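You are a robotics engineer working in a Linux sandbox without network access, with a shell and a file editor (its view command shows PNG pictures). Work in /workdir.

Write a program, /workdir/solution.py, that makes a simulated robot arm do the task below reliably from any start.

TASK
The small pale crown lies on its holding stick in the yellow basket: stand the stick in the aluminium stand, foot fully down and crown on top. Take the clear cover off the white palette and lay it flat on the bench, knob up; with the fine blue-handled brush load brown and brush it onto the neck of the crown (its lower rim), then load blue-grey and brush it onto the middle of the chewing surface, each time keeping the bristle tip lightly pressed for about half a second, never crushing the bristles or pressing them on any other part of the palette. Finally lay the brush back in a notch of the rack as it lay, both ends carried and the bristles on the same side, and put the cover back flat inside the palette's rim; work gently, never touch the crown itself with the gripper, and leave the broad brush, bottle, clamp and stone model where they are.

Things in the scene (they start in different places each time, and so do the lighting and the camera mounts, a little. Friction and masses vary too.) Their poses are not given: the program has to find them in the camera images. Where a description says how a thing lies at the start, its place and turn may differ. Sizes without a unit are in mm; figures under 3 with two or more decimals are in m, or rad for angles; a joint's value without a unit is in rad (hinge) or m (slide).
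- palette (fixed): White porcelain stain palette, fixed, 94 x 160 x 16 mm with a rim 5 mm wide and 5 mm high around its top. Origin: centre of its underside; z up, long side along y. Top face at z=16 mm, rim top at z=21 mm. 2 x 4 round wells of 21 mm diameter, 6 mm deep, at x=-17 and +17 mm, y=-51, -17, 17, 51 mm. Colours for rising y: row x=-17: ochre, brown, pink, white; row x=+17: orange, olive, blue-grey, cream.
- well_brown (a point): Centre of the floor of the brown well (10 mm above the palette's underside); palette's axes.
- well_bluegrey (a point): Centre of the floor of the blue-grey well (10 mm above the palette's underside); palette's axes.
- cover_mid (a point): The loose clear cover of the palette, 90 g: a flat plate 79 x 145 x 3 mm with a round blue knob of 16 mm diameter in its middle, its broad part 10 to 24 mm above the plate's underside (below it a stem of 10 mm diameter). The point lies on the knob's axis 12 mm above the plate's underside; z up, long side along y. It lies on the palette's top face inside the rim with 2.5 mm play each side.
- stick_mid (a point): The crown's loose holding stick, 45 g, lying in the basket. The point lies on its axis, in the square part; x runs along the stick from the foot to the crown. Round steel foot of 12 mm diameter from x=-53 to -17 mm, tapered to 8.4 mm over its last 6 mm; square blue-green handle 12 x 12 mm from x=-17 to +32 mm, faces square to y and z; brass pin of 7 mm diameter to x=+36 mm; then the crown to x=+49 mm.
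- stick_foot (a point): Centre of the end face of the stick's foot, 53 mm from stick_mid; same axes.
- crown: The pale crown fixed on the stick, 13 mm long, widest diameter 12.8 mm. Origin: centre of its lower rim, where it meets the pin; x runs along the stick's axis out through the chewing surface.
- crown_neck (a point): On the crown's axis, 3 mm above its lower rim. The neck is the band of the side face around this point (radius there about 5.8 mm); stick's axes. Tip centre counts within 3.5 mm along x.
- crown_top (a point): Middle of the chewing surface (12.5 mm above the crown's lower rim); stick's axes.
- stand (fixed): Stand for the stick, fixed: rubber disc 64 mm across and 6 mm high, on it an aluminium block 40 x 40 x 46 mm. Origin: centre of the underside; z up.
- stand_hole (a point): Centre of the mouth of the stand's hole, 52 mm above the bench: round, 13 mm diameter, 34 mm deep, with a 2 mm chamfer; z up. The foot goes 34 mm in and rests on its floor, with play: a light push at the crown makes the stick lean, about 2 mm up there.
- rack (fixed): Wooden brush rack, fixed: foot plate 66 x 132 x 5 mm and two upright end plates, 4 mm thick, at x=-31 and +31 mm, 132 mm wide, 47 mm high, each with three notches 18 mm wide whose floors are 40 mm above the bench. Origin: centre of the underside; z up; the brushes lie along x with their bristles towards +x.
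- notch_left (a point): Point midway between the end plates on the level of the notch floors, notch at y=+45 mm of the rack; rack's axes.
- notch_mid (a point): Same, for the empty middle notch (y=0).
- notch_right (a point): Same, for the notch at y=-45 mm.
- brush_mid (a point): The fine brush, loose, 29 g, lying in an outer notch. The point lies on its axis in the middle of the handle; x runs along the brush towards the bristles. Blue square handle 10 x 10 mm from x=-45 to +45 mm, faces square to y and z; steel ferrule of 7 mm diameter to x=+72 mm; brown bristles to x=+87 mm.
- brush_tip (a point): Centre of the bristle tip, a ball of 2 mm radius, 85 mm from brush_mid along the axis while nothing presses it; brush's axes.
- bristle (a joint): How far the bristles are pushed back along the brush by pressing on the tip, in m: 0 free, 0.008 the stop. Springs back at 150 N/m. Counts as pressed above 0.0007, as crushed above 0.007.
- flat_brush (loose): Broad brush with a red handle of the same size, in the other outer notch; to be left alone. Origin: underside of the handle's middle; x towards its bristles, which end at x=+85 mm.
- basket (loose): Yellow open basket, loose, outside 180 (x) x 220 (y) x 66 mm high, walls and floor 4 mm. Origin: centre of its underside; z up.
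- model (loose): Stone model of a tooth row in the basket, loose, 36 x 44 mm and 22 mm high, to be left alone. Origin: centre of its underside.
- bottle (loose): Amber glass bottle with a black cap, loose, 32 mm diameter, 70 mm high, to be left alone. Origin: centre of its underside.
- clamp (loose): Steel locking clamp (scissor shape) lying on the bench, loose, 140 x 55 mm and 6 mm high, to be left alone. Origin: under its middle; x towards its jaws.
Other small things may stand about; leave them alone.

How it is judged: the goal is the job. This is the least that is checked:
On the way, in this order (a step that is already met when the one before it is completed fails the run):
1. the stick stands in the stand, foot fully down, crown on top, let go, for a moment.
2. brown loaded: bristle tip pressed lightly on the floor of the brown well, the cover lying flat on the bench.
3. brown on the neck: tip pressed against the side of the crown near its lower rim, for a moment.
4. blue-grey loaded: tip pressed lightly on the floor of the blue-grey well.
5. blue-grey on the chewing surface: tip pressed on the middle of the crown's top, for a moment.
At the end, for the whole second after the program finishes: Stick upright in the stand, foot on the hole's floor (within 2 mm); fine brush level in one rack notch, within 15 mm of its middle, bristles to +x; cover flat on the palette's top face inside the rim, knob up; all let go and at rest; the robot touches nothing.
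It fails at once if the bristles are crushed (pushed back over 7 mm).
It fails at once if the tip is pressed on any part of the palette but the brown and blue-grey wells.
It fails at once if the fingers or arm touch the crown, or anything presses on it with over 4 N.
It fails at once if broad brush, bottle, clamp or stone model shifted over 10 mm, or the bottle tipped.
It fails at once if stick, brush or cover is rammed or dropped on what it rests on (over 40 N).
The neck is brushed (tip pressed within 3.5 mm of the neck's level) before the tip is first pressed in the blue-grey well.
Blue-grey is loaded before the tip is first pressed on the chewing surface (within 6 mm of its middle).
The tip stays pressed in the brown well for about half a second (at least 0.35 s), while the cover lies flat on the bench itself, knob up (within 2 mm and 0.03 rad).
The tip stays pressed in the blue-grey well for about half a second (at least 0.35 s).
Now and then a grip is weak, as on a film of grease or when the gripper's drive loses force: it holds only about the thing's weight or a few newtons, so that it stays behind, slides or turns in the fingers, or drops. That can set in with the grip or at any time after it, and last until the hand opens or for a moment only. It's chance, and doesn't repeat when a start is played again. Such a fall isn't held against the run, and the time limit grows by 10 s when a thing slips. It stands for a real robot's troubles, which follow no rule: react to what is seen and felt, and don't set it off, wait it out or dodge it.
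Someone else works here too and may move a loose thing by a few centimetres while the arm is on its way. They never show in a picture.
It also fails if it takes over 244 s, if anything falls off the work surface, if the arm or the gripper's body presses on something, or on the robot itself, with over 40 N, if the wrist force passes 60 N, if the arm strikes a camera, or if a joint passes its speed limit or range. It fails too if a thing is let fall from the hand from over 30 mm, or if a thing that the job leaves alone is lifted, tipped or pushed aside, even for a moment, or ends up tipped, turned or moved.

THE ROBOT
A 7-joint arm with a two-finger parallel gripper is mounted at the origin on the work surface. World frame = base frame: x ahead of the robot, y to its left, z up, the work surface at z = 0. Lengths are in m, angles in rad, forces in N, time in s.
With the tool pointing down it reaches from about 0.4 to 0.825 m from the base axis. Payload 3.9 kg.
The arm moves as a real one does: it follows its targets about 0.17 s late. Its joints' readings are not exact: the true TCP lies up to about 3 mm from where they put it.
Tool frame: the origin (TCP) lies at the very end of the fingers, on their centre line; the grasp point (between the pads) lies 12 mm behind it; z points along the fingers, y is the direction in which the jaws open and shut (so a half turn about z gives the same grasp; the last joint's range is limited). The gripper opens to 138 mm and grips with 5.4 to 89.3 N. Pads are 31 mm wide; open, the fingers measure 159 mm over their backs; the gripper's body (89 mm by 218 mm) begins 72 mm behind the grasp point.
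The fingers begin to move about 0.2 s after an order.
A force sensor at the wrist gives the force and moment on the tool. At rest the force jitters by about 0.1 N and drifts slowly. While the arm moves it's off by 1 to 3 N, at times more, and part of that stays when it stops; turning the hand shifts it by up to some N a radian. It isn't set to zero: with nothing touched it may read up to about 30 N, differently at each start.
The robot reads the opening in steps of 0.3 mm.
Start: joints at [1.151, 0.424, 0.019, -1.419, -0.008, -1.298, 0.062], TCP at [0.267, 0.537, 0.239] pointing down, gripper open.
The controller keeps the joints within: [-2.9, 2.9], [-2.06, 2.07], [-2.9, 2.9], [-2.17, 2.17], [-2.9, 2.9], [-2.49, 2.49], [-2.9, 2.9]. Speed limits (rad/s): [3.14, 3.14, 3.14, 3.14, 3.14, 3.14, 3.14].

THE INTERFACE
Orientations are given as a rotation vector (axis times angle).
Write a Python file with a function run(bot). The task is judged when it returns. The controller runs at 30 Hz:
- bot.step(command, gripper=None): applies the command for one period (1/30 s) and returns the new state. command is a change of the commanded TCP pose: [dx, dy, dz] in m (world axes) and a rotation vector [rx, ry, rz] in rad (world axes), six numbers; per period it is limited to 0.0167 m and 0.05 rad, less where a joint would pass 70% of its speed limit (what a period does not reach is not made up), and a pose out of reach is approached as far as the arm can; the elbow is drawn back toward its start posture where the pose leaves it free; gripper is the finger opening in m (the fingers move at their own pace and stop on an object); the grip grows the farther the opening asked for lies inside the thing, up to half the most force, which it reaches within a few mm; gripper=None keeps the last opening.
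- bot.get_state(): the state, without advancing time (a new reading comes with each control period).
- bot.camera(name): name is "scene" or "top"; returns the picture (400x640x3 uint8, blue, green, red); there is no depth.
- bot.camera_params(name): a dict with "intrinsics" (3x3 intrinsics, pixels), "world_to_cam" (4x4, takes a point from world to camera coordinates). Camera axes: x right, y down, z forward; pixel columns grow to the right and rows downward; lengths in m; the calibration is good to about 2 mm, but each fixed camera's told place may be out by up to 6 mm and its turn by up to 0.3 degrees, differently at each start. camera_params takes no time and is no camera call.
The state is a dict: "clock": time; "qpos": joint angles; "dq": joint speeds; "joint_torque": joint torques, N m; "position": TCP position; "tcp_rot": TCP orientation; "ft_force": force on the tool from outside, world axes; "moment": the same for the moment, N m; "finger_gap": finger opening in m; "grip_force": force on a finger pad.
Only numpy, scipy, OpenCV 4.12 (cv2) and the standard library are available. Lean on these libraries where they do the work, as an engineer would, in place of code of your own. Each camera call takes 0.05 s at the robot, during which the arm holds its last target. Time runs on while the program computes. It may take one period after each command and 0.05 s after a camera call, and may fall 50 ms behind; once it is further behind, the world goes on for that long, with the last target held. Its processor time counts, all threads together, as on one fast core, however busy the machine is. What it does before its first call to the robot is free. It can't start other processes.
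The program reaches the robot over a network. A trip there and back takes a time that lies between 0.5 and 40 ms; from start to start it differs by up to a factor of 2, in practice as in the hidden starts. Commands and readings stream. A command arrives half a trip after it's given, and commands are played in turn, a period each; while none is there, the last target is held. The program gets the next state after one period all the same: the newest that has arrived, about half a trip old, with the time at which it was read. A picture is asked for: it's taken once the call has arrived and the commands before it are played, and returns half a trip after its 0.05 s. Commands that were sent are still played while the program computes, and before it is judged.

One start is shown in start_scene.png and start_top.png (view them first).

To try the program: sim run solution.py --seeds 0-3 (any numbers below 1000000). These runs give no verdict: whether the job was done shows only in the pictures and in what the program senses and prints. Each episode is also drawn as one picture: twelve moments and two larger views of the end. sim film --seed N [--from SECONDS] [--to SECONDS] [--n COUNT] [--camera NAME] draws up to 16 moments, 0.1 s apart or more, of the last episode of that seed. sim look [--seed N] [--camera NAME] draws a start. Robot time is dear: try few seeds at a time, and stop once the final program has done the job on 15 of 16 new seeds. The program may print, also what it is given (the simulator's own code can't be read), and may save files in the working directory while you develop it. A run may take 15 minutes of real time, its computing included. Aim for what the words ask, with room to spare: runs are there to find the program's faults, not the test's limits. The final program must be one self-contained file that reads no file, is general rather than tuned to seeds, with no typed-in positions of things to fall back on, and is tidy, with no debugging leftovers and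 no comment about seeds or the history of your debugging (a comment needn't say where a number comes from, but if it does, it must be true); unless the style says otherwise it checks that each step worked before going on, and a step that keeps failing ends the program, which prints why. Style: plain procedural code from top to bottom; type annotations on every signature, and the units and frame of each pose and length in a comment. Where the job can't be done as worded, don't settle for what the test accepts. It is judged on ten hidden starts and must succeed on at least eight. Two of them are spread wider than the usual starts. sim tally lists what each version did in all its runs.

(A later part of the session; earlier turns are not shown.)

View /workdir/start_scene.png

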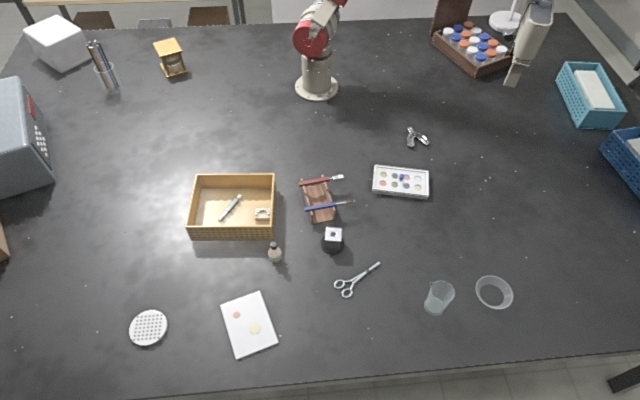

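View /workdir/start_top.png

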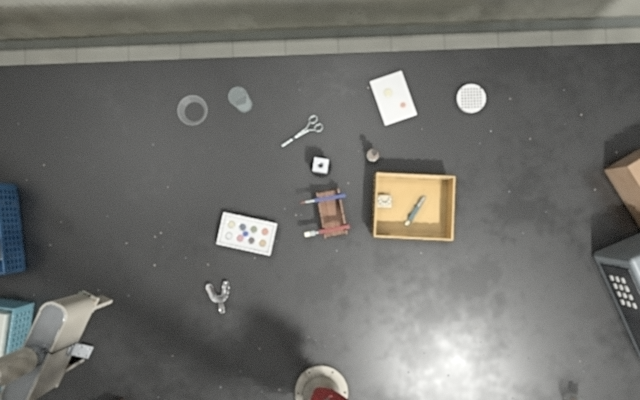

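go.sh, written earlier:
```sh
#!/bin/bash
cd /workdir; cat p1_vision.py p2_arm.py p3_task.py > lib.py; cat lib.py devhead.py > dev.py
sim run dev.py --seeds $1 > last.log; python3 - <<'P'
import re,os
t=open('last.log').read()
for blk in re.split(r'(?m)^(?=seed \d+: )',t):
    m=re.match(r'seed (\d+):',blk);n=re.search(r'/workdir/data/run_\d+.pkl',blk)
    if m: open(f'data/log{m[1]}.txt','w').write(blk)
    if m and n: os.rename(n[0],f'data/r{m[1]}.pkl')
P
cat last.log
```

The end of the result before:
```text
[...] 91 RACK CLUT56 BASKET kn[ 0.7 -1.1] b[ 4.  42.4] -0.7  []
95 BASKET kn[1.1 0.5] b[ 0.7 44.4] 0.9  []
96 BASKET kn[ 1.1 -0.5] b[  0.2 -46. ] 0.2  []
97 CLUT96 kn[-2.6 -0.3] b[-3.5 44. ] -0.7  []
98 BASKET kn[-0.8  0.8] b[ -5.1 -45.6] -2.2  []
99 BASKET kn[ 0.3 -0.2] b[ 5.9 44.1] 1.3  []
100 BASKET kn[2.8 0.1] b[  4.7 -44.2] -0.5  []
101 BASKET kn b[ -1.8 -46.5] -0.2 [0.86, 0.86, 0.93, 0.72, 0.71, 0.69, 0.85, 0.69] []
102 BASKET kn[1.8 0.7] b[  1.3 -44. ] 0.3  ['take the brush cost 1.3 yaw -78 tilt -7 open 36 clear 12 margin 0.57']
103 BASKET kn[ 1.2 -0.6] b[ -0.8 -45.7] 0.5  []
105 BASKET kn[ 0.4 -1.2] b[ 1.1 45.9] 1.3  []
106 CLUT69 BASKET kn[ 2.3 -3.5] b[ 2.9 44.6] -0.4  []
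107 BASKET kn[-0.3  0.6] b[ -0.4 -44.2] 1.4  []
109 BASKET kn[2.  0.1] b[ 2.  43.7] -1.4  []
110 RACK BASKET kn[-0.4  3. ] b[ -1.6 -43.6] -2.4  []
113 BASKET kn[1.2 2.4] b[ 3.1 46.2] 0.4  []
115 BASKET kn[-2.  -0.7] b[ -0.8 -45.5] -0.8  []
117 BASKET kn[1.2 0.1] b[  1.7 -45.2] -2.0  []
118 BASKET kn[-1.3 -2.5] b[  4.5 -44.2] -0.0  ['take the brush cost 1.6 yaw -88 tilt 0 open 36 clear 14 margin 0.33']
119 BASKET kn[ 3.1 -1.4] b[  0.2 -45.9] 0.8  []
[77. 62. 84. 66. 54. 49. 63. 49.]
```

```bash
cd /workdir && wc -l p1_vision.py p2_arm.py p3_task.py && cat p1_vision.py
```

```bash
cd /workdir && cat p2_arm.py; cat go.sh devhead.py
```

```bash
cd /workdir && head -c 29000 p3_task.py
```

```bash
cd /workdir && tail -c +29001 p3_task.py
```

```text
  377 p1_vision.py
  332 p2_arm.py
  882 p3_task.py
 1591 total
"""Stand a dental crown on its stick, stain its neck and its top, and tidy up.

Units are m, rad, N, N m and s. A pose is a 4x4 matrix from a thing's own frame to the
world (= base) frame unless a comment names another frame. Colours are blue, green, red.
"""
from types import SimpleNamespace
from typing import Any, Callable, Optional, Sequence

import cv2
import numpy as np
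from scipy.ndimage import uniform_filter1d
from scipy.optimize import least_squares
from scipy.spatial.transform import Rotation

Array = np.ndarray
Colour = Optional[tuple]  # None: the part only hides what is behind it
Face = tuple  # (corners, outward normal or None if seen from all sides, colour)
Model = tuple  # (axis along which the solids are stacked, solids as lists of faces)
Camera = SimpleNamespace  # matrix: 3x4, world to pixel; eye: place in m, world
View = SimpleNamespace  # a Camera with picture, hidden pixels and, if known, the backdrop behind a thing
Job = SimpleNamespace  # all that is known of robot and bench, see start_job

MM = 0.001
X, Y, Z = np.eye(3)
CAMERAS = ("top", "scene")
WORK_AREA = (0.28, 0.84, -0.54, 0.54)  # x from, x to, y from, y to; m, world
BENCH_AREA = (0.22, 0.90, -0.62, 0.62)


class StepFailed(Exception):
    """A step did not work; the message says why."""


# ---------------------------------------------------------------- poses

def pose(place: Sequence = (0, 0, 0), yaw: float = 0.0, pitch: float = 0.0) -> Array:
    """Pose at place (m), turned by yaw about z and then by pitch about its own y (rad)."""
    result = np.eye(4)
    result[:3, :3] = Rotation.from_euler("ZY", [yaw, pitch]).as_matrix()
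    result[:3, 3] = place
    return result


def shifted(start: Array, shift: Sequence) -> Array:
    """The pose moved by shift (m, in the frame the pose is given in)."""
    result = start.copy()
    result[:3, 3] += shift
    return result


def apply(frame: Array, points: Any) -> Array:
    """Points (m) taken from the frame's own axes to the axes it is given in."""
    return np.asarray(points) @ frame[:3, :3].T + frame[:3, 3]


def yaw_of(frame: Array) -> float:
    """Heading (rad, world) of a pose made by pose(), whatever its pitch."""
    return float(np.arctan2(-frame[0, 1], frame[1, 1]))


def pitch_of(frame: Array) -> float:
    """Pitch (rad, from 0 to 2 pi) of a pose made by pose(); a tool pointing down has pi."""
    return float(np.arctan2(-frame[2, 0], frame[2, 2]) % (2 * np.pi))


def tool_pose(place: Sequence, yaw: float, tilt: float = 0.0) -> Array:
    """TCP pose at place (m): bracket facing yaw, fingers tilted from straight down towards it (rad)."""
    return pose(place, yaw, np.pi - tilt)


def wrap(angle: float, period: float = 2 * np.pi) -> float:
    """The equivalent angle (rad) nearest to zero."""
    return (angle + period / 2) % period - period / 2


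# ---------------------------------------------------------------- shapes of the things
# Sizes are written in mm and stored in m, in each thing's own frame.

def corners_of(low: Sequence, high: Sequence) -> Array:
    """The eight corners of a box given by two opposite ones."""
    return np.array([(x, y, z) for x in (low[0], high[0]) for y in (low[1], high[1]) for z in (low[2], high[2])])


def box(x: tuple, y: tuple, z: tuple, colour: Colour) -> list:
    """The six faces of a box with the given ranges (mm)."""
    corners = corners_of(*zip(x, y, z)) * MM
    return [(corners[corners[:, k] == end(corners[:, k])], sign * np.eye(3)[k], colour)
            for k in range(3) for sign, end in ((-1, np.min), (1, np.max))]


def lathe(axis: int, rings: list, colour: Colour, centre: tuple = (0, 0, 0)) -> list:
    """A convex round solid from rings of (place along the axis, radius), mm."""
    turn = np.linspace(0, 2 * np.pi, 16, endpoint=False)
    points = [np.roll(np.c_[np.full(16, at), radius * np.cos(turn), radius * np.sin(turn)], axis, 1)
              for at, radius in rings]
    return [((np.vstack(points) + centre) * MM, None, colour)]


def tube(x: tuple, radius: float, colour: Colour) -> list:
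    """Six faces round the x axis (mm), so that a highlight on shiny metal gets a face of its own."""
    return [(np.array([(at, radius * np.cos(turn), radius * np.sin(turn))
                       for at in x for turn in (middle - np.pi / 6, middle + np.pi / 6)]) * MM,
             np.array([0, np.cos(middle), np.sin(middle)]), colour) for middle in np.arange(6) * np.pi / 3]


BENCH, YELLOW, WHITE, STEEL = (95, 97, 98), (110, 180, 215), (228, 230, 232), (175, 178, 178)
BLUE, TEAL, WOOD, BEIGE = (175, 105, 95), (118, 122, 98), (100, 120, 165), (180, 195, 202)
WELL_COLOURS = {-17: ((145, 190, 212), (120, 125, 138), (180, 170, 222), (220, 222, 222)),
                17: ((145, 160, 220), (130, 160, 152), (160, 142, 132), (175, 212, 218))}
WELL_BROWN = np.array([-17, -17, 10]) * MM  # palette frame
WELL_BLUEGREY = np.array([17, 17, 10]) * MM

PALETTE = (2, [box((-47, 47), (-80, 80), (0, 21), WHITE),
               box((-42, 42), (-75, 75), (15.9, 16), WHITE),
               *[lathe(2, [(14, 9.5)], colour, (x, y, 0)) for x, row in WELL_COLOURS.items()
                 for y, colour in zip((-51, -17, 17, 51), row)],
               lathe(2, [(19, 9), (40, 11)], None)])
STAND = (2, [lathe(2, [(0, 32), (6, 32)], (50, 50, 50)),
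             box((-20, 20), (-20, 20), (6, 51.9), (70, 70, 70))[:4],
             box((-20, 20), (-20, 20), (51.9, 52), WHITE)[5:],
             lathe(2, [(52, 7.5)], (70, 70, 70))])
STAND_TOP = (2, [STAND[1][2], lathe(2, [(52, 8)], None)])
RACK = (2, [box((-33, 33), (-66, 66), (0, 5), WOOD),
            *[box((x - 2, x + 2), (-66, 66), (5, 40), WOOD) for x in (-31, 31)],
            *[box((x - 2, x + 2), y, (40, 47), WOOD) for x in (-31, 31)
              for y in ((-66, -54), (-36, -9), (9, 36), (54, 66))],
            *[box((-55, 95), (y - 8, y + 8), (40, 50), None) for y in (-45, 45)]])
LOADED_RACK = (2, [*RACK[1], *[part for y in (-45, 45) for part in (
    box((-45, 45), (y - 5, y + 5), (40, 50), (125, 110, 140)),
    box((45, 75), (y - 4, y + 4), (41, 49), STEEL))]])
BASKET_WALLS = (2, [box((-90, 90), (-110, 110), (0, 68), YELLOW)[:4]])
BOTTLE = (2, [lathe(2, [(0, 16), (48, 16)], (135, 140, 155)), lathe(2, [(48, 8), (70, 8)], (90, 90, 95))])
KNOB = (2, [lathe(2, [(3, 5), (10, 5)], BLUE), lathe(2, [(10, 8), (24, 8)], BLUE)])
COVER = (2, [box((-39.5, 39.5), (-72.5, 72.5), (2.9, 3), (135, 135, 133))[5:], *KNOB[1]])
STICK = (0, [lathe(0, [(-53, 4.2), (-47, 6), (-17, 6)], STEEL),
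             box((-17, 32), (-6, 6), (-6, 6), TEAL),
             lathe(0, [(32, 3.5), (36, 3.5)], (90, 150, 175)),
             lathe(0, [(36, 5.2), (42, 6.4), (46, 6.2), (49, 4.5)], (185, 222, 235))])
BRUSH = (0, [box((-45, 45), (-5, 5), (-5, 5), BLUE),
             tube((45, 72), 3.7, STEEL),
             lathe(0, [(72, 3), (85, 2), (87, 0.8)], (75, 90, 140))])
STICK_HEAD = (0, STICK[1][1:])  # what shows above the stand
STICK_FOOT, CROWN_NECK, CROWN_TOP = -53 * MM, 39 * MM, 48.5 * MM  # along the stick's x
BRUSH_TIP, TIP_RADIUS = 85 * MM, 2 * MM  # along the brush's x

# Gripper body, its side bracket, the finger slides and the wrist as (from, to) corners; m, tool frame.
HAND_BOXES = np.array([[(-28, -109, -190), (28, 109, -84)],
                       [(-62, -16, -130), (-28, 16, -82)],
                       [(-17, -60, -84), (17, 60, -76)],
                       [(-35, -35, -300), (35, 35, -190)],
                       [(-65, -75, -400), (65, 75, -290)]]) * MM
FINGER_HALF_WIDTH, FINGER_THICKNESS = 15.5 * MM, 10.5 * MM


def finger(side: int, gap: float) -> Model:
    """One finger (side -1 or +1 along y) at an opening of gap (m); tool frame."""
    inner = gap / 2 / MM
    pad = box((-15.5, 15.5), (side * inner, side * (inner + 2.5)), (-47, 0), (35, 35, 35))
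    plate = box((-15.5, 15.5), (side * (inner + 2.5), side * (inner + 10.5)), (-76, 0), BEIGE)
    return 1, [pad, plate][::side]


def placed(model: Model, frame: Array, eye: Array) -> list:
    """The faces of a model at pose frame that eye (m, world) sees, far ones first; world."""
    axis, solids = model
    eye = frame[:3, :3].T @ (eye - frame[:3, 3])
    return [(apply(frame, corners), colour)
            for solid in (solids if eye[axis] > 0 else solids[::-1])
            for corners, normal, colour in solid
            if normal is None or normal @ (eye - corners[0]) > 0]


def in_fingers(held: list, tool: Array, gap: float, eye: Array) -> list:
    """Placed faces of a held thing between those of the two fingers, far ones first."""
    near = 1 if (eye - tool[:3, 3]) @ tool[:3, 1] > 0 else -1
    return placed(finger(-near, gap), tool, eye) + held + placed(finger(near, gap), tool, eye)


# ---------------------------------------------------------------- rendering and fitting

SUBPIXELS = 5  # rendered samples per pixel and direction
SMOOTH = 0.6  # px, blur given to every picture
BLUR = {"top": 1.0, "scene": 0.7}  # px, blur of the smoothed pictures
MAP_CELL = 2.5 * MM  # cell of the rectified maps


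def project(camera: Camera, points: Array) -> Array:
    """Pixels of points (m, world)."""
    image = points @ camera.matrix[:, :3].T + camera.matrix[:, 3]
    return image[..., :2] / image[..., 2:]


def window_around(view: View, faces: list, margin: int) -> tuple:
    """Row and column slices of the picture round placed faces, with a margin in px."""
    pixels = project(view, np.vstack([corners for corners, colour in faces if colour]))
    size = np.array(view.picture.shape[1::-1])
    low = np.clip(np.floor(pixels.min(0)).astype(int) - margin, 0, size - 2)
    high = np.clip(np.ceil(pixels.max(0)).astype(int) + margin + 1, low + 2, size)
    return slice(low[1], high[1]), slice(low[0], high[0])


def coverage(camera: Camera, faces: list, window: tuple) -> Array:
    """Share of each pixel of the window taken by the background (first) and by each face."""
    rows, columns = window
    height, width, count = rows.stop - rows.start, columns.stop - columns.start, len(faces) + 1
    labels = np.zeros((height * SUBPIXELS, width * SUBPIXELS), np.uint8)
    for label, (corners, _) in enumerate(faces, 1):
        fine = (project(camera, corners) - (columns.start, rows.start) + 0.5) * SUBPIXELS - 0.5
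        cv2.fillConvexPoly(labels, cv2.convexHull(np.round(fine * 16).astype(np.int32)), label, shift=4)
    slots = np.arange(height * width).reshape(height, 1, width, 1) * count
    slots = slots + labels.reshape(height, SUBPIXELS, width, SUBPIXELS)
    shares = np.bincount(slots.ravel(), minlength=height * width * count).astype(np.float32)
    return cv2.GaussianBlur(shares.reshape(height, width, count) / SUBPIXELS ** 2, (0, 0), camera.blur)


def colours_of(faces: list) -> Array:
    """Nominal colours of placed faces, one row each."""
    return np.array([colour or (0, 0, 0) for _, colour in faces], np.float32)


def hues(picture: Array) -> Array:
    """Brightness and, stressed because glare upsets them less, blueness, warmth and tealness."""
    blue, green, red = np.moveaxis(picture, -1, 0)
    blueness = np.maximum(blue - green, 0)
    return np.stack([green, 4 * blueness, 2 * np.maximum(red - blue, 0),
                     6 * np.maximum(green - red - blueness, 0)], -1).astype(np.float32)


def rectified(view: View, layer: Array, height: float, area: tuple) -> Array:
    """A layer of the view as a map of the level plane at height (m): rows x, columns y."""
    plane = np.array([[0, MAP_CELL, area[0]], [MAP_CELL, 0, area[2]], [0, 0, height], [0, 0, 1]])
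    size = round((area[3] - area[2]) / MAP_CELL), round((area[1] - area[0]) / MAP_CELL)
    return cv2.warpPerspective(layer, view.matrix @ plane, size, borderMode=cv2.BORDER_REPLICATE,
                               flags=cv2.WARP_INVERSE_MAP | cv2.INTER_LINEAR)


def area_around(place: Array, reach: float) -> tuple:
    """A square area like WORK_AREA reaching so far (m) from a place (m, world)."""
    return place[0] - reach, place[0] + reach, place[1] - reach, place[1] + reach


def search(view: View, model: Model, height: float, level: float, ground: tuple,
           area: tuple = WORK_AREA, yaws: Optional[Sequence] = None) -> tuple:
    """Best level pose of a model in the area, and its correlation with the picture.

    The model's origin is at height and its telling features at level (both m, world z);
    ground is the colour round it; yaws (rad) default to a full turn.
    """
    chart = hues(rectified(view, view.picture, level, area))
    matrix = np.array([[0, 1 / MAP_CELL, 0, 0], [1 / MAP_CELL, 0, 0, 0], [0, 0, 0, 1]])
    above = Camera(matrix=matrix, eye=1e6 * Z, blur=1.0)
    best = (np.eye(4), -1.0)
    for yaw in np.radians(np.arange(0, 360, 10)) if yaws is None else yaws:
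        faces = [face for face in placed(model, pose(yaw=yaw), above.eye) if face[1]]
        cells = project(above, np.vstack([corners for corners, _ in faces]))
        low, high = np.floor(cells.min(0)).astype(int) - 3, np.ceil(cells.max(0)).astype(int) + 4
        shares = coverage(above, faces, (slice(low[1], high[1]), slice(low[0], high[0])))
        template = hues(shares @ np.vstack([ground, colours_of(faces)]).astype(np.float32))
        _, score, _, (column, row) = cv2.minMaxLoc(cv2.matchTemplate(chart, template, cv2.TM_CCOEFF_NORMED))
        if score > best[1]:
            place = area[0] + (row - low[1]) * MAP_CELL, area[2] + (column - low[0]) * MAP_CELL, height
            best = (pose(place, yaw), score)
    return best


def filled_in(picture: Array, known: Array, reach: float) -> Array:
    """The picture as its known pixels suggest it, averaged over about reach (px)."""
    weight = known.astype(np.float32) + 1e-6
    return (cv2.GaussianBlur(picture * weight[..., None], (0, 0), reach)
            / cv2.GaussianBlur(weight, (0, 0), reach)[..., None])


def against(view: View, earlier: Array, covered: list, centre: Array) -> View:
    """The view with an earlier picture as its backdrop, shaded like the present one round centre (m, world).

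    The placed faces in covered are known not to show the backdrop.
    """
    window = window_around(view, [(corners_of(centre - 0.1, centre + 0.1), WHITE)], 0)
    known = ~view.hidden[window] & (coverage(view, covered, window)[..., 0] > 0.97)
    change = np.log((view.picture[window] + 20) / (earlier[window] + 20))
    change = np.where(known[..., None], change, filled_in(change, known, 5))
    shade = cv2.medianBlur(np.clip(128 + 100 * change, 0, 255).astype(np.uint8), 11)
    backdrop = earlier.copy()
    backdrop[window] = (earlier[window] + 20) * np.exp((shade.astype(np.float32) - 127.5) / 100) - 20
    return View(**{**vars(view), "backdrop": backdrop})


def explain(view: View, faces: list, window: tuple) -> SimpleNamespace:
    """Fit the colours of placed faces, and the background round them, to the picture."""
    picture = view.picture[window]
    shares = coverage(view, faces, window)
    blind = np.array([False] + [colour is None for _, colour in faces])
    usable = (shares[..., blind].sum(-1) < 0.1) & ~view.hidden[window]
    if view.backdrop is None:
        ground = filled_in(picture, (shares[..., 0] > 0.97) & usable, 1.6)
    else:
        ground = view.backdrop[window]
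    used = usable & (cv2.erode(shares[..., 0].copy(), np.ones((3, 3))) < 0.9)
    basis, ground = shares[used][:, 1:], ground[used]
    wanted = picture[used] - shares[used][:, :1] * ground
    nominal, weights = colours_of(faces), np.ones((len(basis), 1))
    for _ in range(3):
        normal = basis.T @ (weights * basis) + 0.05 * np.eye(len(faces))
        colours = np.linalg.solve(normal, basis.T @ (weights * wanted) + 0.05 * nominal)
        error = wanted - basis @ colours
        weights = 1 / (1 + (error ** 2).mean(1, keepdims=True) / 12 ** 2)
    return SimpleNamespace(used=used, basis=basis, ground=ground, colours=colours, error=error,
                           weights=weights, normal=normal)


def refine(views: list, draw: Callable, spread: Sequence, steps: Sequence, rounds: int = 8) -> Array:
    """Parameters for which draw(parameters, eye) matches the views best (Gauss-Newton).

    The parameters start at zero and are expected within spread; steps are changes of
    them that move the picture by a fraction of a pixel.
    """
    steps = np.asarray(steps, float)
    values, prior = np.zeros(len(steps)), np.diag((25 * steps / spread) ** 2)
    for _ in range(rounds):
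        curvature, slope = prior.copy(), -prior @ (values / steps)
        for view in views:
            faces = draw(values, view.eye)
            window = window_around(view, faces, 5)
            fit = explain(view, faces, window)
            if not fit.used.any():
                continue
            columns = []
            for step in np.diag(steps):
                sides = [draw(values + sign * step, view.eye) for sign in (1, -1)]
                more, less = (coverage(view, side if len(side) == len(faces) else faces, window)[fit.used]
                              for side in sides)
                change = ((more - less)[:, 1:] @ fit.colours + (more - less)[:, :1] * fit.ground) / 2
                change -= fit.basis @ np.linalg.solve(fit.normal, fit.basis.T @ (fit.weights * change))
                columns.append((np.sqrt(fit.weights) * change).ravel())
            jacobian = np.array(columns)
            curvature += jacobian @ jacobian.T
            slope += jacobian @ (np.sqrt(fit.weights) * fit.error).ravel()
        move = np.clip(1.3 * np.linalg.solve(curvature, slope), -3, 3)
        values += move * steps
        if np.abs(move).max() < 0.08:
            break
    return values


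def refine_level(views: list, model: Model, start: Array, turn_step: float = 0.015) -> Array:
    """The pose start of a model, corrected in x, y and yaw to match the views."""
    def moved(values: Array) -> Array:
        return pose(start[:3, 3] + (values[0], values[1], 0), yaw_of(start) + values[2])

    return moved(refine(views, lambda values, eye: placed(model, moved(values), eye),
                        (0.01, 0.01, 0.2), (0.8 * MM, 0.8 * MM, turn_step)))


def contrast(views: list, faces_for: Callable) -> float:
    """How much of the views' difference from their background faces_for(eye) accounts for."""
    total = 0.0
    for view in views:
        faces = faces_for(view.eye)
        window = window_around(view, faces, 5)
        fit = explain(view, faces, window)
        before = np.linalg.norm(view.picture[window][fit.used] - fit.ground, axis=1)
        total += float((before - np.linalg.norm(fit.error, axis=1)).sum())
    return total


def make_view(camera: Camera, pictures: list) -> View:
    """A view from one or more pictures of a camera."""
    picture = cv2.GaussianBlur(np.mean(pictures, 0, dtype=np.float32), (0, 0), SMOOTH)
    return View(**vars(camera), picture=picture, hidden=np.zeros(picture.shape[:2], bool), backdrop=None)


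def make_camera(name: str, told: dict, correction: Array) -> Camera:
    """A camera as told, then moved by correction[:3] (m) and turned by correction[3:] (rad); world axes."""
    to_world = np.linalg.inv(told["world_to_cam"])
    to_world[:3, :3] = Rotation.from_rotvec(correction[3:]).as_matrix() @ to_world[:3, :3]
    to_world[:3, 3] += correction[:3]
    return Camera(matrix=told["intrinsics"] @ np.linalg.inv(to_world)[:3], eye=to_world[:3, 3], blur=BLUR[name])
```

```text


# ---------------------------------------------------------------- the arm

PERIOD = 1 / 30
# Offset of each joint from the one before (m, that link's frame), its axis, and the TCP's offset.
LINKS = np.array([(0, 0, 0), (0, 0, 0.2339), (0, 0.0656, 0), (0, -0.057, 0.5019),
                  (0, 0, 0), (0, -0.0414, 0.4061), (0, 0, 0), (0, 0, 0.3428)])
AXES = np.array([Z, Y, Z, -Y, Z, -Y, Z])
JOINT_LIMITS = np.array([2.9, 2.06, 2.9, 2.17, 2.9, 2.49, 2.9])
START_JOINTS = np.array([1.151, 0.424, 0.019, -1.419, -0.008, -1.298, 0.062])
FAST, BRISK, SLOW = 0.35, 0.08, 0.012  # m/s
TURN_SPEED = 1.1  # rad/s
BUMP = 9.0  # N, an unexpected push that stops a guarded move


def chain(joints: Array) -> tuple:
    """Places (m, world) and axes of the seven joints, and the TCP pose, for joint angles (rad)."""
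    frame, places, axes = np.eye(4), [], []
    for offset, axis, turn in zip(LINKS, AXES, Rotation.from_rotvec(AXES * joints[:, None]).as_matrix()):
        frame[:3, 3] = apply(frame, offset)
        frame[:3, :3] = frame[:3, :3] @ turn
        places.append(frame[:3, 3].copy())
        axes.append(frame[:3, :3] @ axis)
    return np.array(places), np.array(axes), frame @ pose(LINKS[7], np.pi)


def difference(goal: Array, start: Array) -> Array:
    """Shift (m) and rotation vector (rad), in world axes, that take pose start to goal."""
    return np.r_[goal[:3, 3] - start[:3, 3], Rotation.from_matrix(goal[:3, :3] @ start[:3, :3].T).as_rotvec()]


def stance(tool: Array) -> Array:
    """A TCP pose as x, y, z (m), yaw and pitch (rad), the yaw wound as the last joint reaches it."""
    wrist = apply(tool, -LINKS[7])
    middle = np.arctan2(wrist[1], wrist[0]) + np.pi
    return np.r_[tool[:3, 3], middle + wrap(yaw_of(tool) - middle), pitch_of(tool)]


def joint_margin(tool: Array) -> float:
    """How far (rad) the arm stays from joint limits and a straight wrist at a TCP pose, elbow up."""
    wrist = apply(tool, -LINKS[7])
    bearing = np.arctan2(wrist[1], wrist[0])
    joints = np.array([bearing, 0.6, 0, -1.6, 0, -1.0, bearing + np.pi - stance(tool)[3]])
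    free = [0, 1, 3, 4, 5, 6]
    for _ in range(25):
        places, axes, reached = chain(joints)
        error = difference(tool, reached)
        if np.abs(error).max() < 0.001:
            return float(min((JOINT_LIMITS - np.abs(joints)).min(), -joints[5] - 0.2))
        jacobian = np.c_[np.cross(axes, reached[:3, 3] - places), axes].T[:, free]
        change = np.linalg.solve(jacobian.T @ jacobian + 1e-4 * np.eye(6), jacobian.T @ error)
        joints[free] += change / max(1.0, np.abs(change).max() / 0.5)
    return -1.0


def tcp(job: Job) -> Array:
    """The TCP pose as the robot last read it."""
    result = pose(job.state["position"])
    result[:3, :3] = Rotation.from_rotvec(job.state["tcp_rot"]).as_matrix()
    return result


def step(job: Job, target: Array) -> None:
    """Command a TCP pose for one period and note the readings; fails if the held thing is gone."""
    job.state = job.bot.step(difference(target, job.target), job.opening)
    job.target = target
    job.wrenches.append(np.r_[job.state["ft_force"], job.state["moment"]])
    if job.held and job.state["finger_gap"] < job.held.width - 3 * MM:
        name, job.held = job.held.name, None
        raise StepFailed(f"the {name} slipped out of the fingers")


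def wait(job: Job, duration: float) -> None:
    """Hold the commanded pose for a duration (s)."""
    for _ in range(round(duration / PERIOD)):
        step(job, job.target)


def felt(job: Job, count: int) -> Array:
    """Median force (N) and moment (N m) of the last count readings; world axes."""
    return np.median(job.wrenches[-count:], 0)


def move(job: Job, goal: Array, speed: float, stop: Optional[Callable] = None) -> bool:
    """Go straight to a TCP pose at speed (m/s). True if stop() ended the move early."""
    start, end = stance(job.target), stance(goal)
    cruise = max(np.linalg.norm((end - start)[:3]) / speed, np.linalg.norm((end - start)[3:]) / TURN_SPEED)
    ramp = np.ones(14 if speed > BRISK else 4 if speed > SLOW else 1)
    pace = np.convolve(np.ones(int(np.ceil(cruise / PERIOD)) + 1), ramp)
    for share in np.cumsum(pace) / pace.sum():
        now = start + share * (end - start)
        step(job, pose(now[:3], now[3], now[4]))
        if stop and stop():
            return True
    return False


def settle(job: Job, tolerance: float = 0.6 * MM, patience: float = 1.2) -> None:
    """Wait, at most patience (s), until joint friction lets the TCP within tolerance (m) of its target."""
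    wait(job, 0.3)
    for _ in range(round(patience / PERIOD)):
        if np.linalg.norm(job.state["position"] - job.target[:3, 3]) < tolerance:
            break
        step(job, job.target)
    wait(job, 0.1)


def resync(job: Job) -> None:
    """At rest in free air: make up for any part of the commands that the controller dropped."""
    wait(job, 0.4)
    for _ in range(round(2.0 / PERIOD)):
        error = difference(job.target, tcp(job))
        if np.linalg.norm(error[:3]) < 1.5 * MM and np.linalg.norm(error[3:]) < 0.008:
            return
        step(job, job.target)
    count = int(np.ceil(max(np.linalg.norm(error[:3]) / (BRISK * PERIOD), np.linalg.norm(error[3:]) / 0.02)))
    for _ in range(count):
        job.state = job.bot.step(error / count, job.opening)
    settle(job)


def guarded(job: Job, goal: Array, speed: float = BRISK) -> None:
    """Go straight to a TCP pose; on an unexpected push go back and fail."""
    start, base = job.target, felt(job, 5)[:3]
    if move(job, goal, speed, lambda: np.linalg.norm(felt(job, 3)[:3] - base) > BUMP):
        move(job, start, BRISK)
        raise StepFailed("the hand met something in its way")


def travel(job: Job, goal: Array, height: float) -> None:
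    """Go to a TCP pose by way of at least height (m, world z), and come to rest there."""
    for corner in (job.target, goal):
        above = shifted(corner, Z * max(height - corner[2, 3], 0))
        if np.abs(difference(above, job.target)).max() > 0.1 * MM:
            move(job, above, FAST)
    if goal[2, 3] < height:
        move(job, goal, FAST / 2)
    resync(job)


def touch_down(job: Job, depth: float, force: float, speed: float = SLOW) -> bool:
    """Sink by at most depth (m) until something pushes back with force (N). True if it did."""
    base = felt(job, 8)[2]

    def pushed() -> bool:
        return felt(job, 3)[2] - base > force

    if not move(job, shifted(job.target, -depth * Z), speed, pushed):
        wait(job, 0.3)
        return pushed()
    step(job, shifted(job.target, Z * max(job.state["position"][2] - job.target[2, 3], 0)))
    wait(job, 0.2)
    return True


def lift_off(job: Job, rise: float) -> None:
    """Ease off a contact until the TCP, held back by joint friction, has risen by rise (m)."""
    floor = job.state["position"][2]
    move(job, shifted(job.target, 10 * MM * Z), 0.02, lambda: job.state["position"][2] > floor + 0.2 * MM)
    step(job, shifted(job.target, Z * (floor + rise - job.target[2, 3])))


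def set_fingers(job: Job, opening: float, speed: float = 0.3) -> None:
    """Bring the fingers to an opening (m) at speed (m/s) and wait for them."""
    start = job.state["finger_gap"]
    for job.opening in np.linspace(start, opening, int(abs(opening - start) / speed / PERIOD) + 2)[1:]:
        step(job, job.target)
    wait(job, 0.4)


# ---------------------------------------------------------------- looking

# Where the fingers are shown to both cameras: x, y (m, world) and the hand's yaw (degrees).
SIGHTING_SPOTS = ((0.50, 0.26, 275), (0.67, 0.04, 275), (0.53, -0.16, 255))


def look(job: Job, count: int = 2) -> list:
    """Views of both cameras from count pictures each, with what the arm hides marked."""
    views = [make_view(job.cameras[name], [job.bot.camera(name) for _ in range(count)]) for name in CAMERAS]
    step(job, job.target)
    places, _, tool = chain(np.asarray(job.state["qpos"]))
    for view in views:
        for low, high in HAND_BOXES:
            hide(view, apply(tool, corners_of(low - 4 * MM, high + 4 * MM)))
        for link in (places[[1, 3]], places[[4, 5]]):
            hide(view, np.vstack([corners_of(end - 0.06, end + 0.06) for end in link]))
    return views


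def hide(view: View, points: Array) -> None:
    """Mark what lies behind the hull of points (m, world) as hidden."""
    outline = cv2.convexHull(np.round(project(view, points)).astype(np.int32))
    cv2.fillConvexPoly(view.hidden.view(np.uint8), outline, 1)


def look_past_hand(job: Job) -> list:
    """Views for things that lie about; what they show clear of the hand is kept as the backdrop."""
    views, tool = look(job), tcp(job)
    for view, backdrop in zip(views, job.backdrops):
        for corners, _ in in_fingers([], tool, job.state["finger_gap"], view.eye):
            hide(view, np.vstack([corners_of(corner - 3 * MM, corner + 3 * MM) for corner in corners]))
        keep_backdrop(job, view, backdrop)
        hide_basket_walls(view, job.basket)
    return views


def keep_backdrop(job: Job, view: View, backdrop: Array) -> None:
    """Copy into the backdrop what the view shows well away from the arm and from what it holds."""
    covered = View(matrix=view.matrix, hidden=cv2.dilate(view.hidden.view(np.uint8), np.ones((9, 9))) > 0)
    reach = 0.1 if job.held else 0.025
    hide(covered, apply(tcp(job), corners_of((-reach, -0.045, -0.09), (reach, 0.045, reach))))
    backdrop[~covered.hidden] = view.picture[~covered.hidden]


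def hide_basket_walls(view: View, basket: Array) -> None:
    """Mark what the near walls of the basket, at pose basket, hide."""
    for corners, _ in placed(BASKET_WALLS, basket, view.eye):
        hide(view, corners)


def find_fixed(view: View, model: Model, level: float, name: str) -> Array:
    """Rough pose of a thing that stands on the bench, its telling features at level (m, world z)."""
    found, score = search(view, model, 0.0, level, BENCH)
    if score < 0.45:
        raise StepFailed(f"the {name} is not to be seen")
    return found


def yellowness(top: View, height: float) -> Array:
    """Map of BENCH_AREA at height (m, world z): 0 where it is grey, about 0.35 on the basket's yellow."""
    blue, green, red = np.moveaxis(rectified(top, top.picture, height, BENCH_AREA), -1, 0)
    return (np.minimum(green, red) - blue) / (green + 1)


def find_basket(top: View) -> Array:
    """Pose of the basket, from the outline of its yellow rim."""
    yellow = (yellowness(top, 66 * MM) > 0.16).view(np.uint8)
    outlines = cv2.findContours(cv2.morphologyEx(yellow, cv2.MORPH_OPEN, np.ones((2, 2))),
                                cv2.RETR_EXTERNAL, cv2.CHAIN_APPROX_NONE)[0]
    if not outlines:
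        raise StepFailed("the basket is not to be seen")
    corners = cv2.boxPoints(cv2.minAreaRect(max(outlines, key=cv2.contourArea)))[:, ::-1] * MAP_CELL
    short = min(corners[1] - corners[0], corners[2] - corners[1], key=np.linalg.norm)
    return pose(np.r_[corners.mean(0) + BENCH_AREA[::2], 0], np.arctan2(short[1], short[0]))


def sight_fingers(job: Job) -> list:
    """Pixel at which each camera sees the TCP, from pictures with the fingers apart and closer."""
    set_fingers(job, 0.13)
    apart = look(job, 1)
    set_fingers(job, 0.035)
    views, tool, pixels = look(job, 1), tcp(job), []

    def draw(shift: Array, eye: Array) -> list:
        return in_fingers([], shifted(tool, np.r_[shift, 0]), job.state["finger_gap"], eye)

    for view, other in zip(views, apart):
        view.backdrop = other.picture
        faces = draw(np.zeros(2), view.eye)
        change = np.minimum(np.abs(view.picture - other.picture).max(-1), 40)[window_around(view, faces, 9)]
        outline = 1 - coverage(view, faces, window_around(view, faces, 2))[..., 0]
        slip = np.array(cv2.minMaxLoc(cv2.matchTemplate(change, outline, cv2.TM_CCOEFF_NORMED))[3]) - 7
        per_metre = (project(view, tool[:3, 3] + MM * np.array([X, Y])) - project(view, tool[:3, 3])) / MM
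        rough = np.linalg.solve(per_metre.T, slip)
        shift = rough + refine([view], lambda more, eye: draw(rough + more, eye), (0.01, 0.01), (0.8 * MM,) * 2)
        pixels.append(project(view, tool[:3, 3] + np.r_[shift, 0]))
    return pixels


def adjust_cameras(told: dict, marks: list) -> tuple:
    """Cameras that agree with the marks, and the median misfit (px).

    A mark is a point (m, world), how far it may be off in x, y and z (m), and its pixel in each camera.
    """
    points, spreads, pixels = (np.array(column) for column in zip(*marks))
    camera_spread = np.array([3.5 * MM] * 3 + [0.003] * 3)

    def cameras(values: Array) -> dict:
        return {name: make_camera(name, told[name], values[6 * k:6 * k + 6] * camera_spread)
                for k, name in enumerate(CAMERAS)}

    def misfit(values: Array) -> Array:
        moved = points + values[12:].reshape(-1, 3) * spreads
        return (np.stack([project(camera, moved) for camera in cameras(values).values()], 1) - pixels).ravel()

    best = least_squares(lambda values: np.r_[misfit(values) / 0.3, values], np.zeros(12 + points.size),
                         loss="soft_l1", f_scale=1.5, ftol=1e-4).x
    return cameras(best), float(np.median(np.abs(misfit(best))))


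def survey(job: Job) -> None:
    """Find the things on the bench and bring both cameras into line with the robot."""
    job.cameras = {name: make_camera(name, job.told[name], np.zeros(6)) for name in CAMERAS}
    views = look(job, 3)
    top, scene = views
    marks, fixed = [], {}
    for name, rough_model, model, level in (("palette", PALETTE, PALETTE, 18 * MM),
                                            ("stand", STAND, STAND_TOP, 52 * MM),
                                            ("rack", LOADED_RACK, RACK, 35 * MM)):
        fixed[name] = model, refine_level([top], model, find_fixed(top, rough_model, level, name))
        in_top = fixed[name][1]
        if name == "palette":
            in_scene, _ = search(scene, model, 0.0, level, BENCH, area_around(in_top[:3, 3], 0.125), [yaw_of(in_top)])
            between = (in_scene - in_top)[:3, 3]
        in_scene = refine_level([scene], model, shifted(in_top, between))
        marks.append((apply(in_top, level * Z), (0.02, 0.02, 0.2 * MM),
                      [project(top, apply(in_top, level * Z)), project(scene, apply(in_scene, level * Z))]))
    job.bottle = search(top, BOTTLE, 0.0, 55 * MM, BENCH, yaws=[0.0])[0]
    for x, y, yaw in SIGHTING_SPOTS:
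        travel(job, tool_pose((x, y, 0.125), np.radians(yaw), np.radians(60)), 0.125)
        pixels = sight_fingers(job)
        marks.append((job.state["position"], (1.0 * MM,) * 3, pixels))
    job.cameras, misfit = adjust_cameras(job.told, marks)
    if misfit > 0.5:
        raise StepFailed("the cameras do not agree with the robot")
    for view, name in zip(views, CAMERAS):
        vars(view).update(vars(job.cameras[name]))
    for (name, (model, rough)), (point, _, pixels) in zip(fixed.items(), marks):
        rough = pose(np.r_[on_level(top, pixels[0], point[2])[:2], 0], yaw_of(rough))
        setattr(job, name, refine_level(views, model, rough))
    job.basket = find_basket(top)
    job.backdrops = [view.picture.copy() for view in views]
    for view in views:
        hide_basket_walls(view, job.basket)
    job.views = job.first_views = views


def on_level(camera: Camera, pixel: Array, height: float) -> Array:
    """The point (m, world) at height (m) that the camera sees at a pixel."""
    ray = np.linalg.solve(camera.matrix[:, :3], np.r_[pixel, 1])
    return camera.eye + ray * (height - camera.eye[2]) / ray[2]
#!/bin/bash
cd /workdir; cat p1_vision.py p2_arm.py p3_task.py > lib.py; cat lib.py devhead.py > dev.py
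sim run dev.py --seeds $1 > last.log; python3 - <<'P'
import re,os
t=open('last.log').read()
for blk in re.split(r'(?m)^(?=seed \d+: )',t):
    m=re.match(r'seed (\d+):',blk);n=re.search(r'/workdir/data/run_\d+.pkl',blk)
    if m: open(f'data/log{m[1]}.txt','w').write(blk)
    if m and n:
        import pickle,glob
        D=pickle.load(open(n[0],'rb'));D['looks']=sum([pickle.load(open(f,'rb')) for f in sorted(glob.glob(n[0]+'.*'))],[]);pickle.dump(D,open(f'data/r{m[1]}.pkl','wb'))
        for f in glob.glob(n[0]+'*'): os.remove(f)
P
cat last.log


# ======== development wrapper
def _dev():
    import pickle,time,sys,traceback,functools,copy
    G=globals();LOG=dict(steps=[],pics=[],events=[],looks=[]);B=[None]
    np.set_printoptions(precision=1,suppress=True,linewidth=200)
    class Bot:
        def __init__(s,b): s.b=b
        def step(s,c,g=None):
            st=s.b.step(c,g);B[0]=st;j=J[0];LOG['steps'].append(dict(st,cmd=j.target[:3,3]+c[:3],held=j.held.name if j.held else ''));return st
        def camera(s,n): return s.b.camera(n)
        def camera_params(s,n): return s.b.camera_params(n)
        def get_state(s): return s.b.get_state()
    J=[None];now=lambda:B[0]['clock'] if B[0] else 0
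    def note(*a):
        a[0] in('search','at -26','pressed','stands') or a[0].startswith('knob s') or print('%6.1f'%now(),*a);LOG['events'].append((now(),' '.join(map(str,a))))
    G['note']=note;G['devlook']=lambda j:look(j,1) and ''
    def fp(T): return '(%s y%.1f p%.1f)'%(T[:3,3]*1e3,np.degrees(yaw_of(T)),np.degrees(wrap(pitch_of(T))))
    def hook(name,after=None,before=None):
        if name not in G: return
        f=G[name]
        def w(*a,**k):
            pre=before(*a,**k) if before else None
            try: r=f(*a,**k)
            except StepFailed as e:
                if not getattr(e,'seen',0): note('!!',name,e);e.seen=1
                raise
            if after: after(r,pre,*a,**k)
            return r
        G[name]=w
    hook('start_job',lambda r,p,*a:J.__setitem__(0,r))
    def snap(j): return {k:copy.copy(v) for k,v in vars(j).items() if k not in('bot','wrenches') and 'views' not in k and k!='held' and k!='backdrops'}|dict(held=j.held.name if j.held else None)
    hook('look',lambda r,p,j,*a:LOG['looks'].append(dict(back=[b.round().astype('u1') for b in j.backdrops] if j.held else None,t=now(),job=snap(j),pics=[v.picture.round().astype('u1') for v in r],hidden=[np.packbits(v.hidden) for v in r])))
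    exec(open_hooks,G,dict(hook=hook,note=note,fp=fp,J=J))
    real=G['run']
    def run(bot):
        try: real(Bot(bot))
        except Exception: traceback.print_exc(file=sys.stdout)
        note('end')
        name='/workdir/data/run_%d.pkl'%time.time_ns();looks=LOG.pop('looks');pickle.dump(LOG,open(name,'wb'));print(name)
        for k in range(0,len(looks),8): pickle.dump(looks[k:k+8],open(name+'.%03d'%k,'wb'))
    G['run']=run
open_hooks='''
def _h(hook,note,fp,J):
    hook('adjust_cameras',lambda r,p,*a:note('calib misfit %.2f'%r[1]))
    hook('survey',lambda r,p,j:note('pal',fp(j.palette),'stand',fp(j.stand),'rack',fp(j.rack),'basket',fp(j.basket)))
    hook('find_rod',lambda r,p,j,v,t,*a:note('found',t.name,fp(r)))
    hook('find_cover',lambda r,p,*a:note('cover',fp(r)))
    hook('has_moved',lambda r,p,*a:r and note('MOVED'))
    hook('touch_down',lambda r,p,j,*a:(not r or (felt(j,3)[2]-p[2])>9) and note('touch',r,j.state['position']*1e3,'F',felt(j,3)[:3]-p),lambda j,*a:felt(j,8)[:3])
    hook('take',lambda r,p,j,*a:note('took',j.held.name,'gap %.1f force %.0f'%(j.state['finger_gap']*1e3,j.state['grip_force'])))
    for n in('step','guarded','line_up','dab','insert_stick'): hook(n)
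_h(hook,note,fp,J)
'''
_dev()
```

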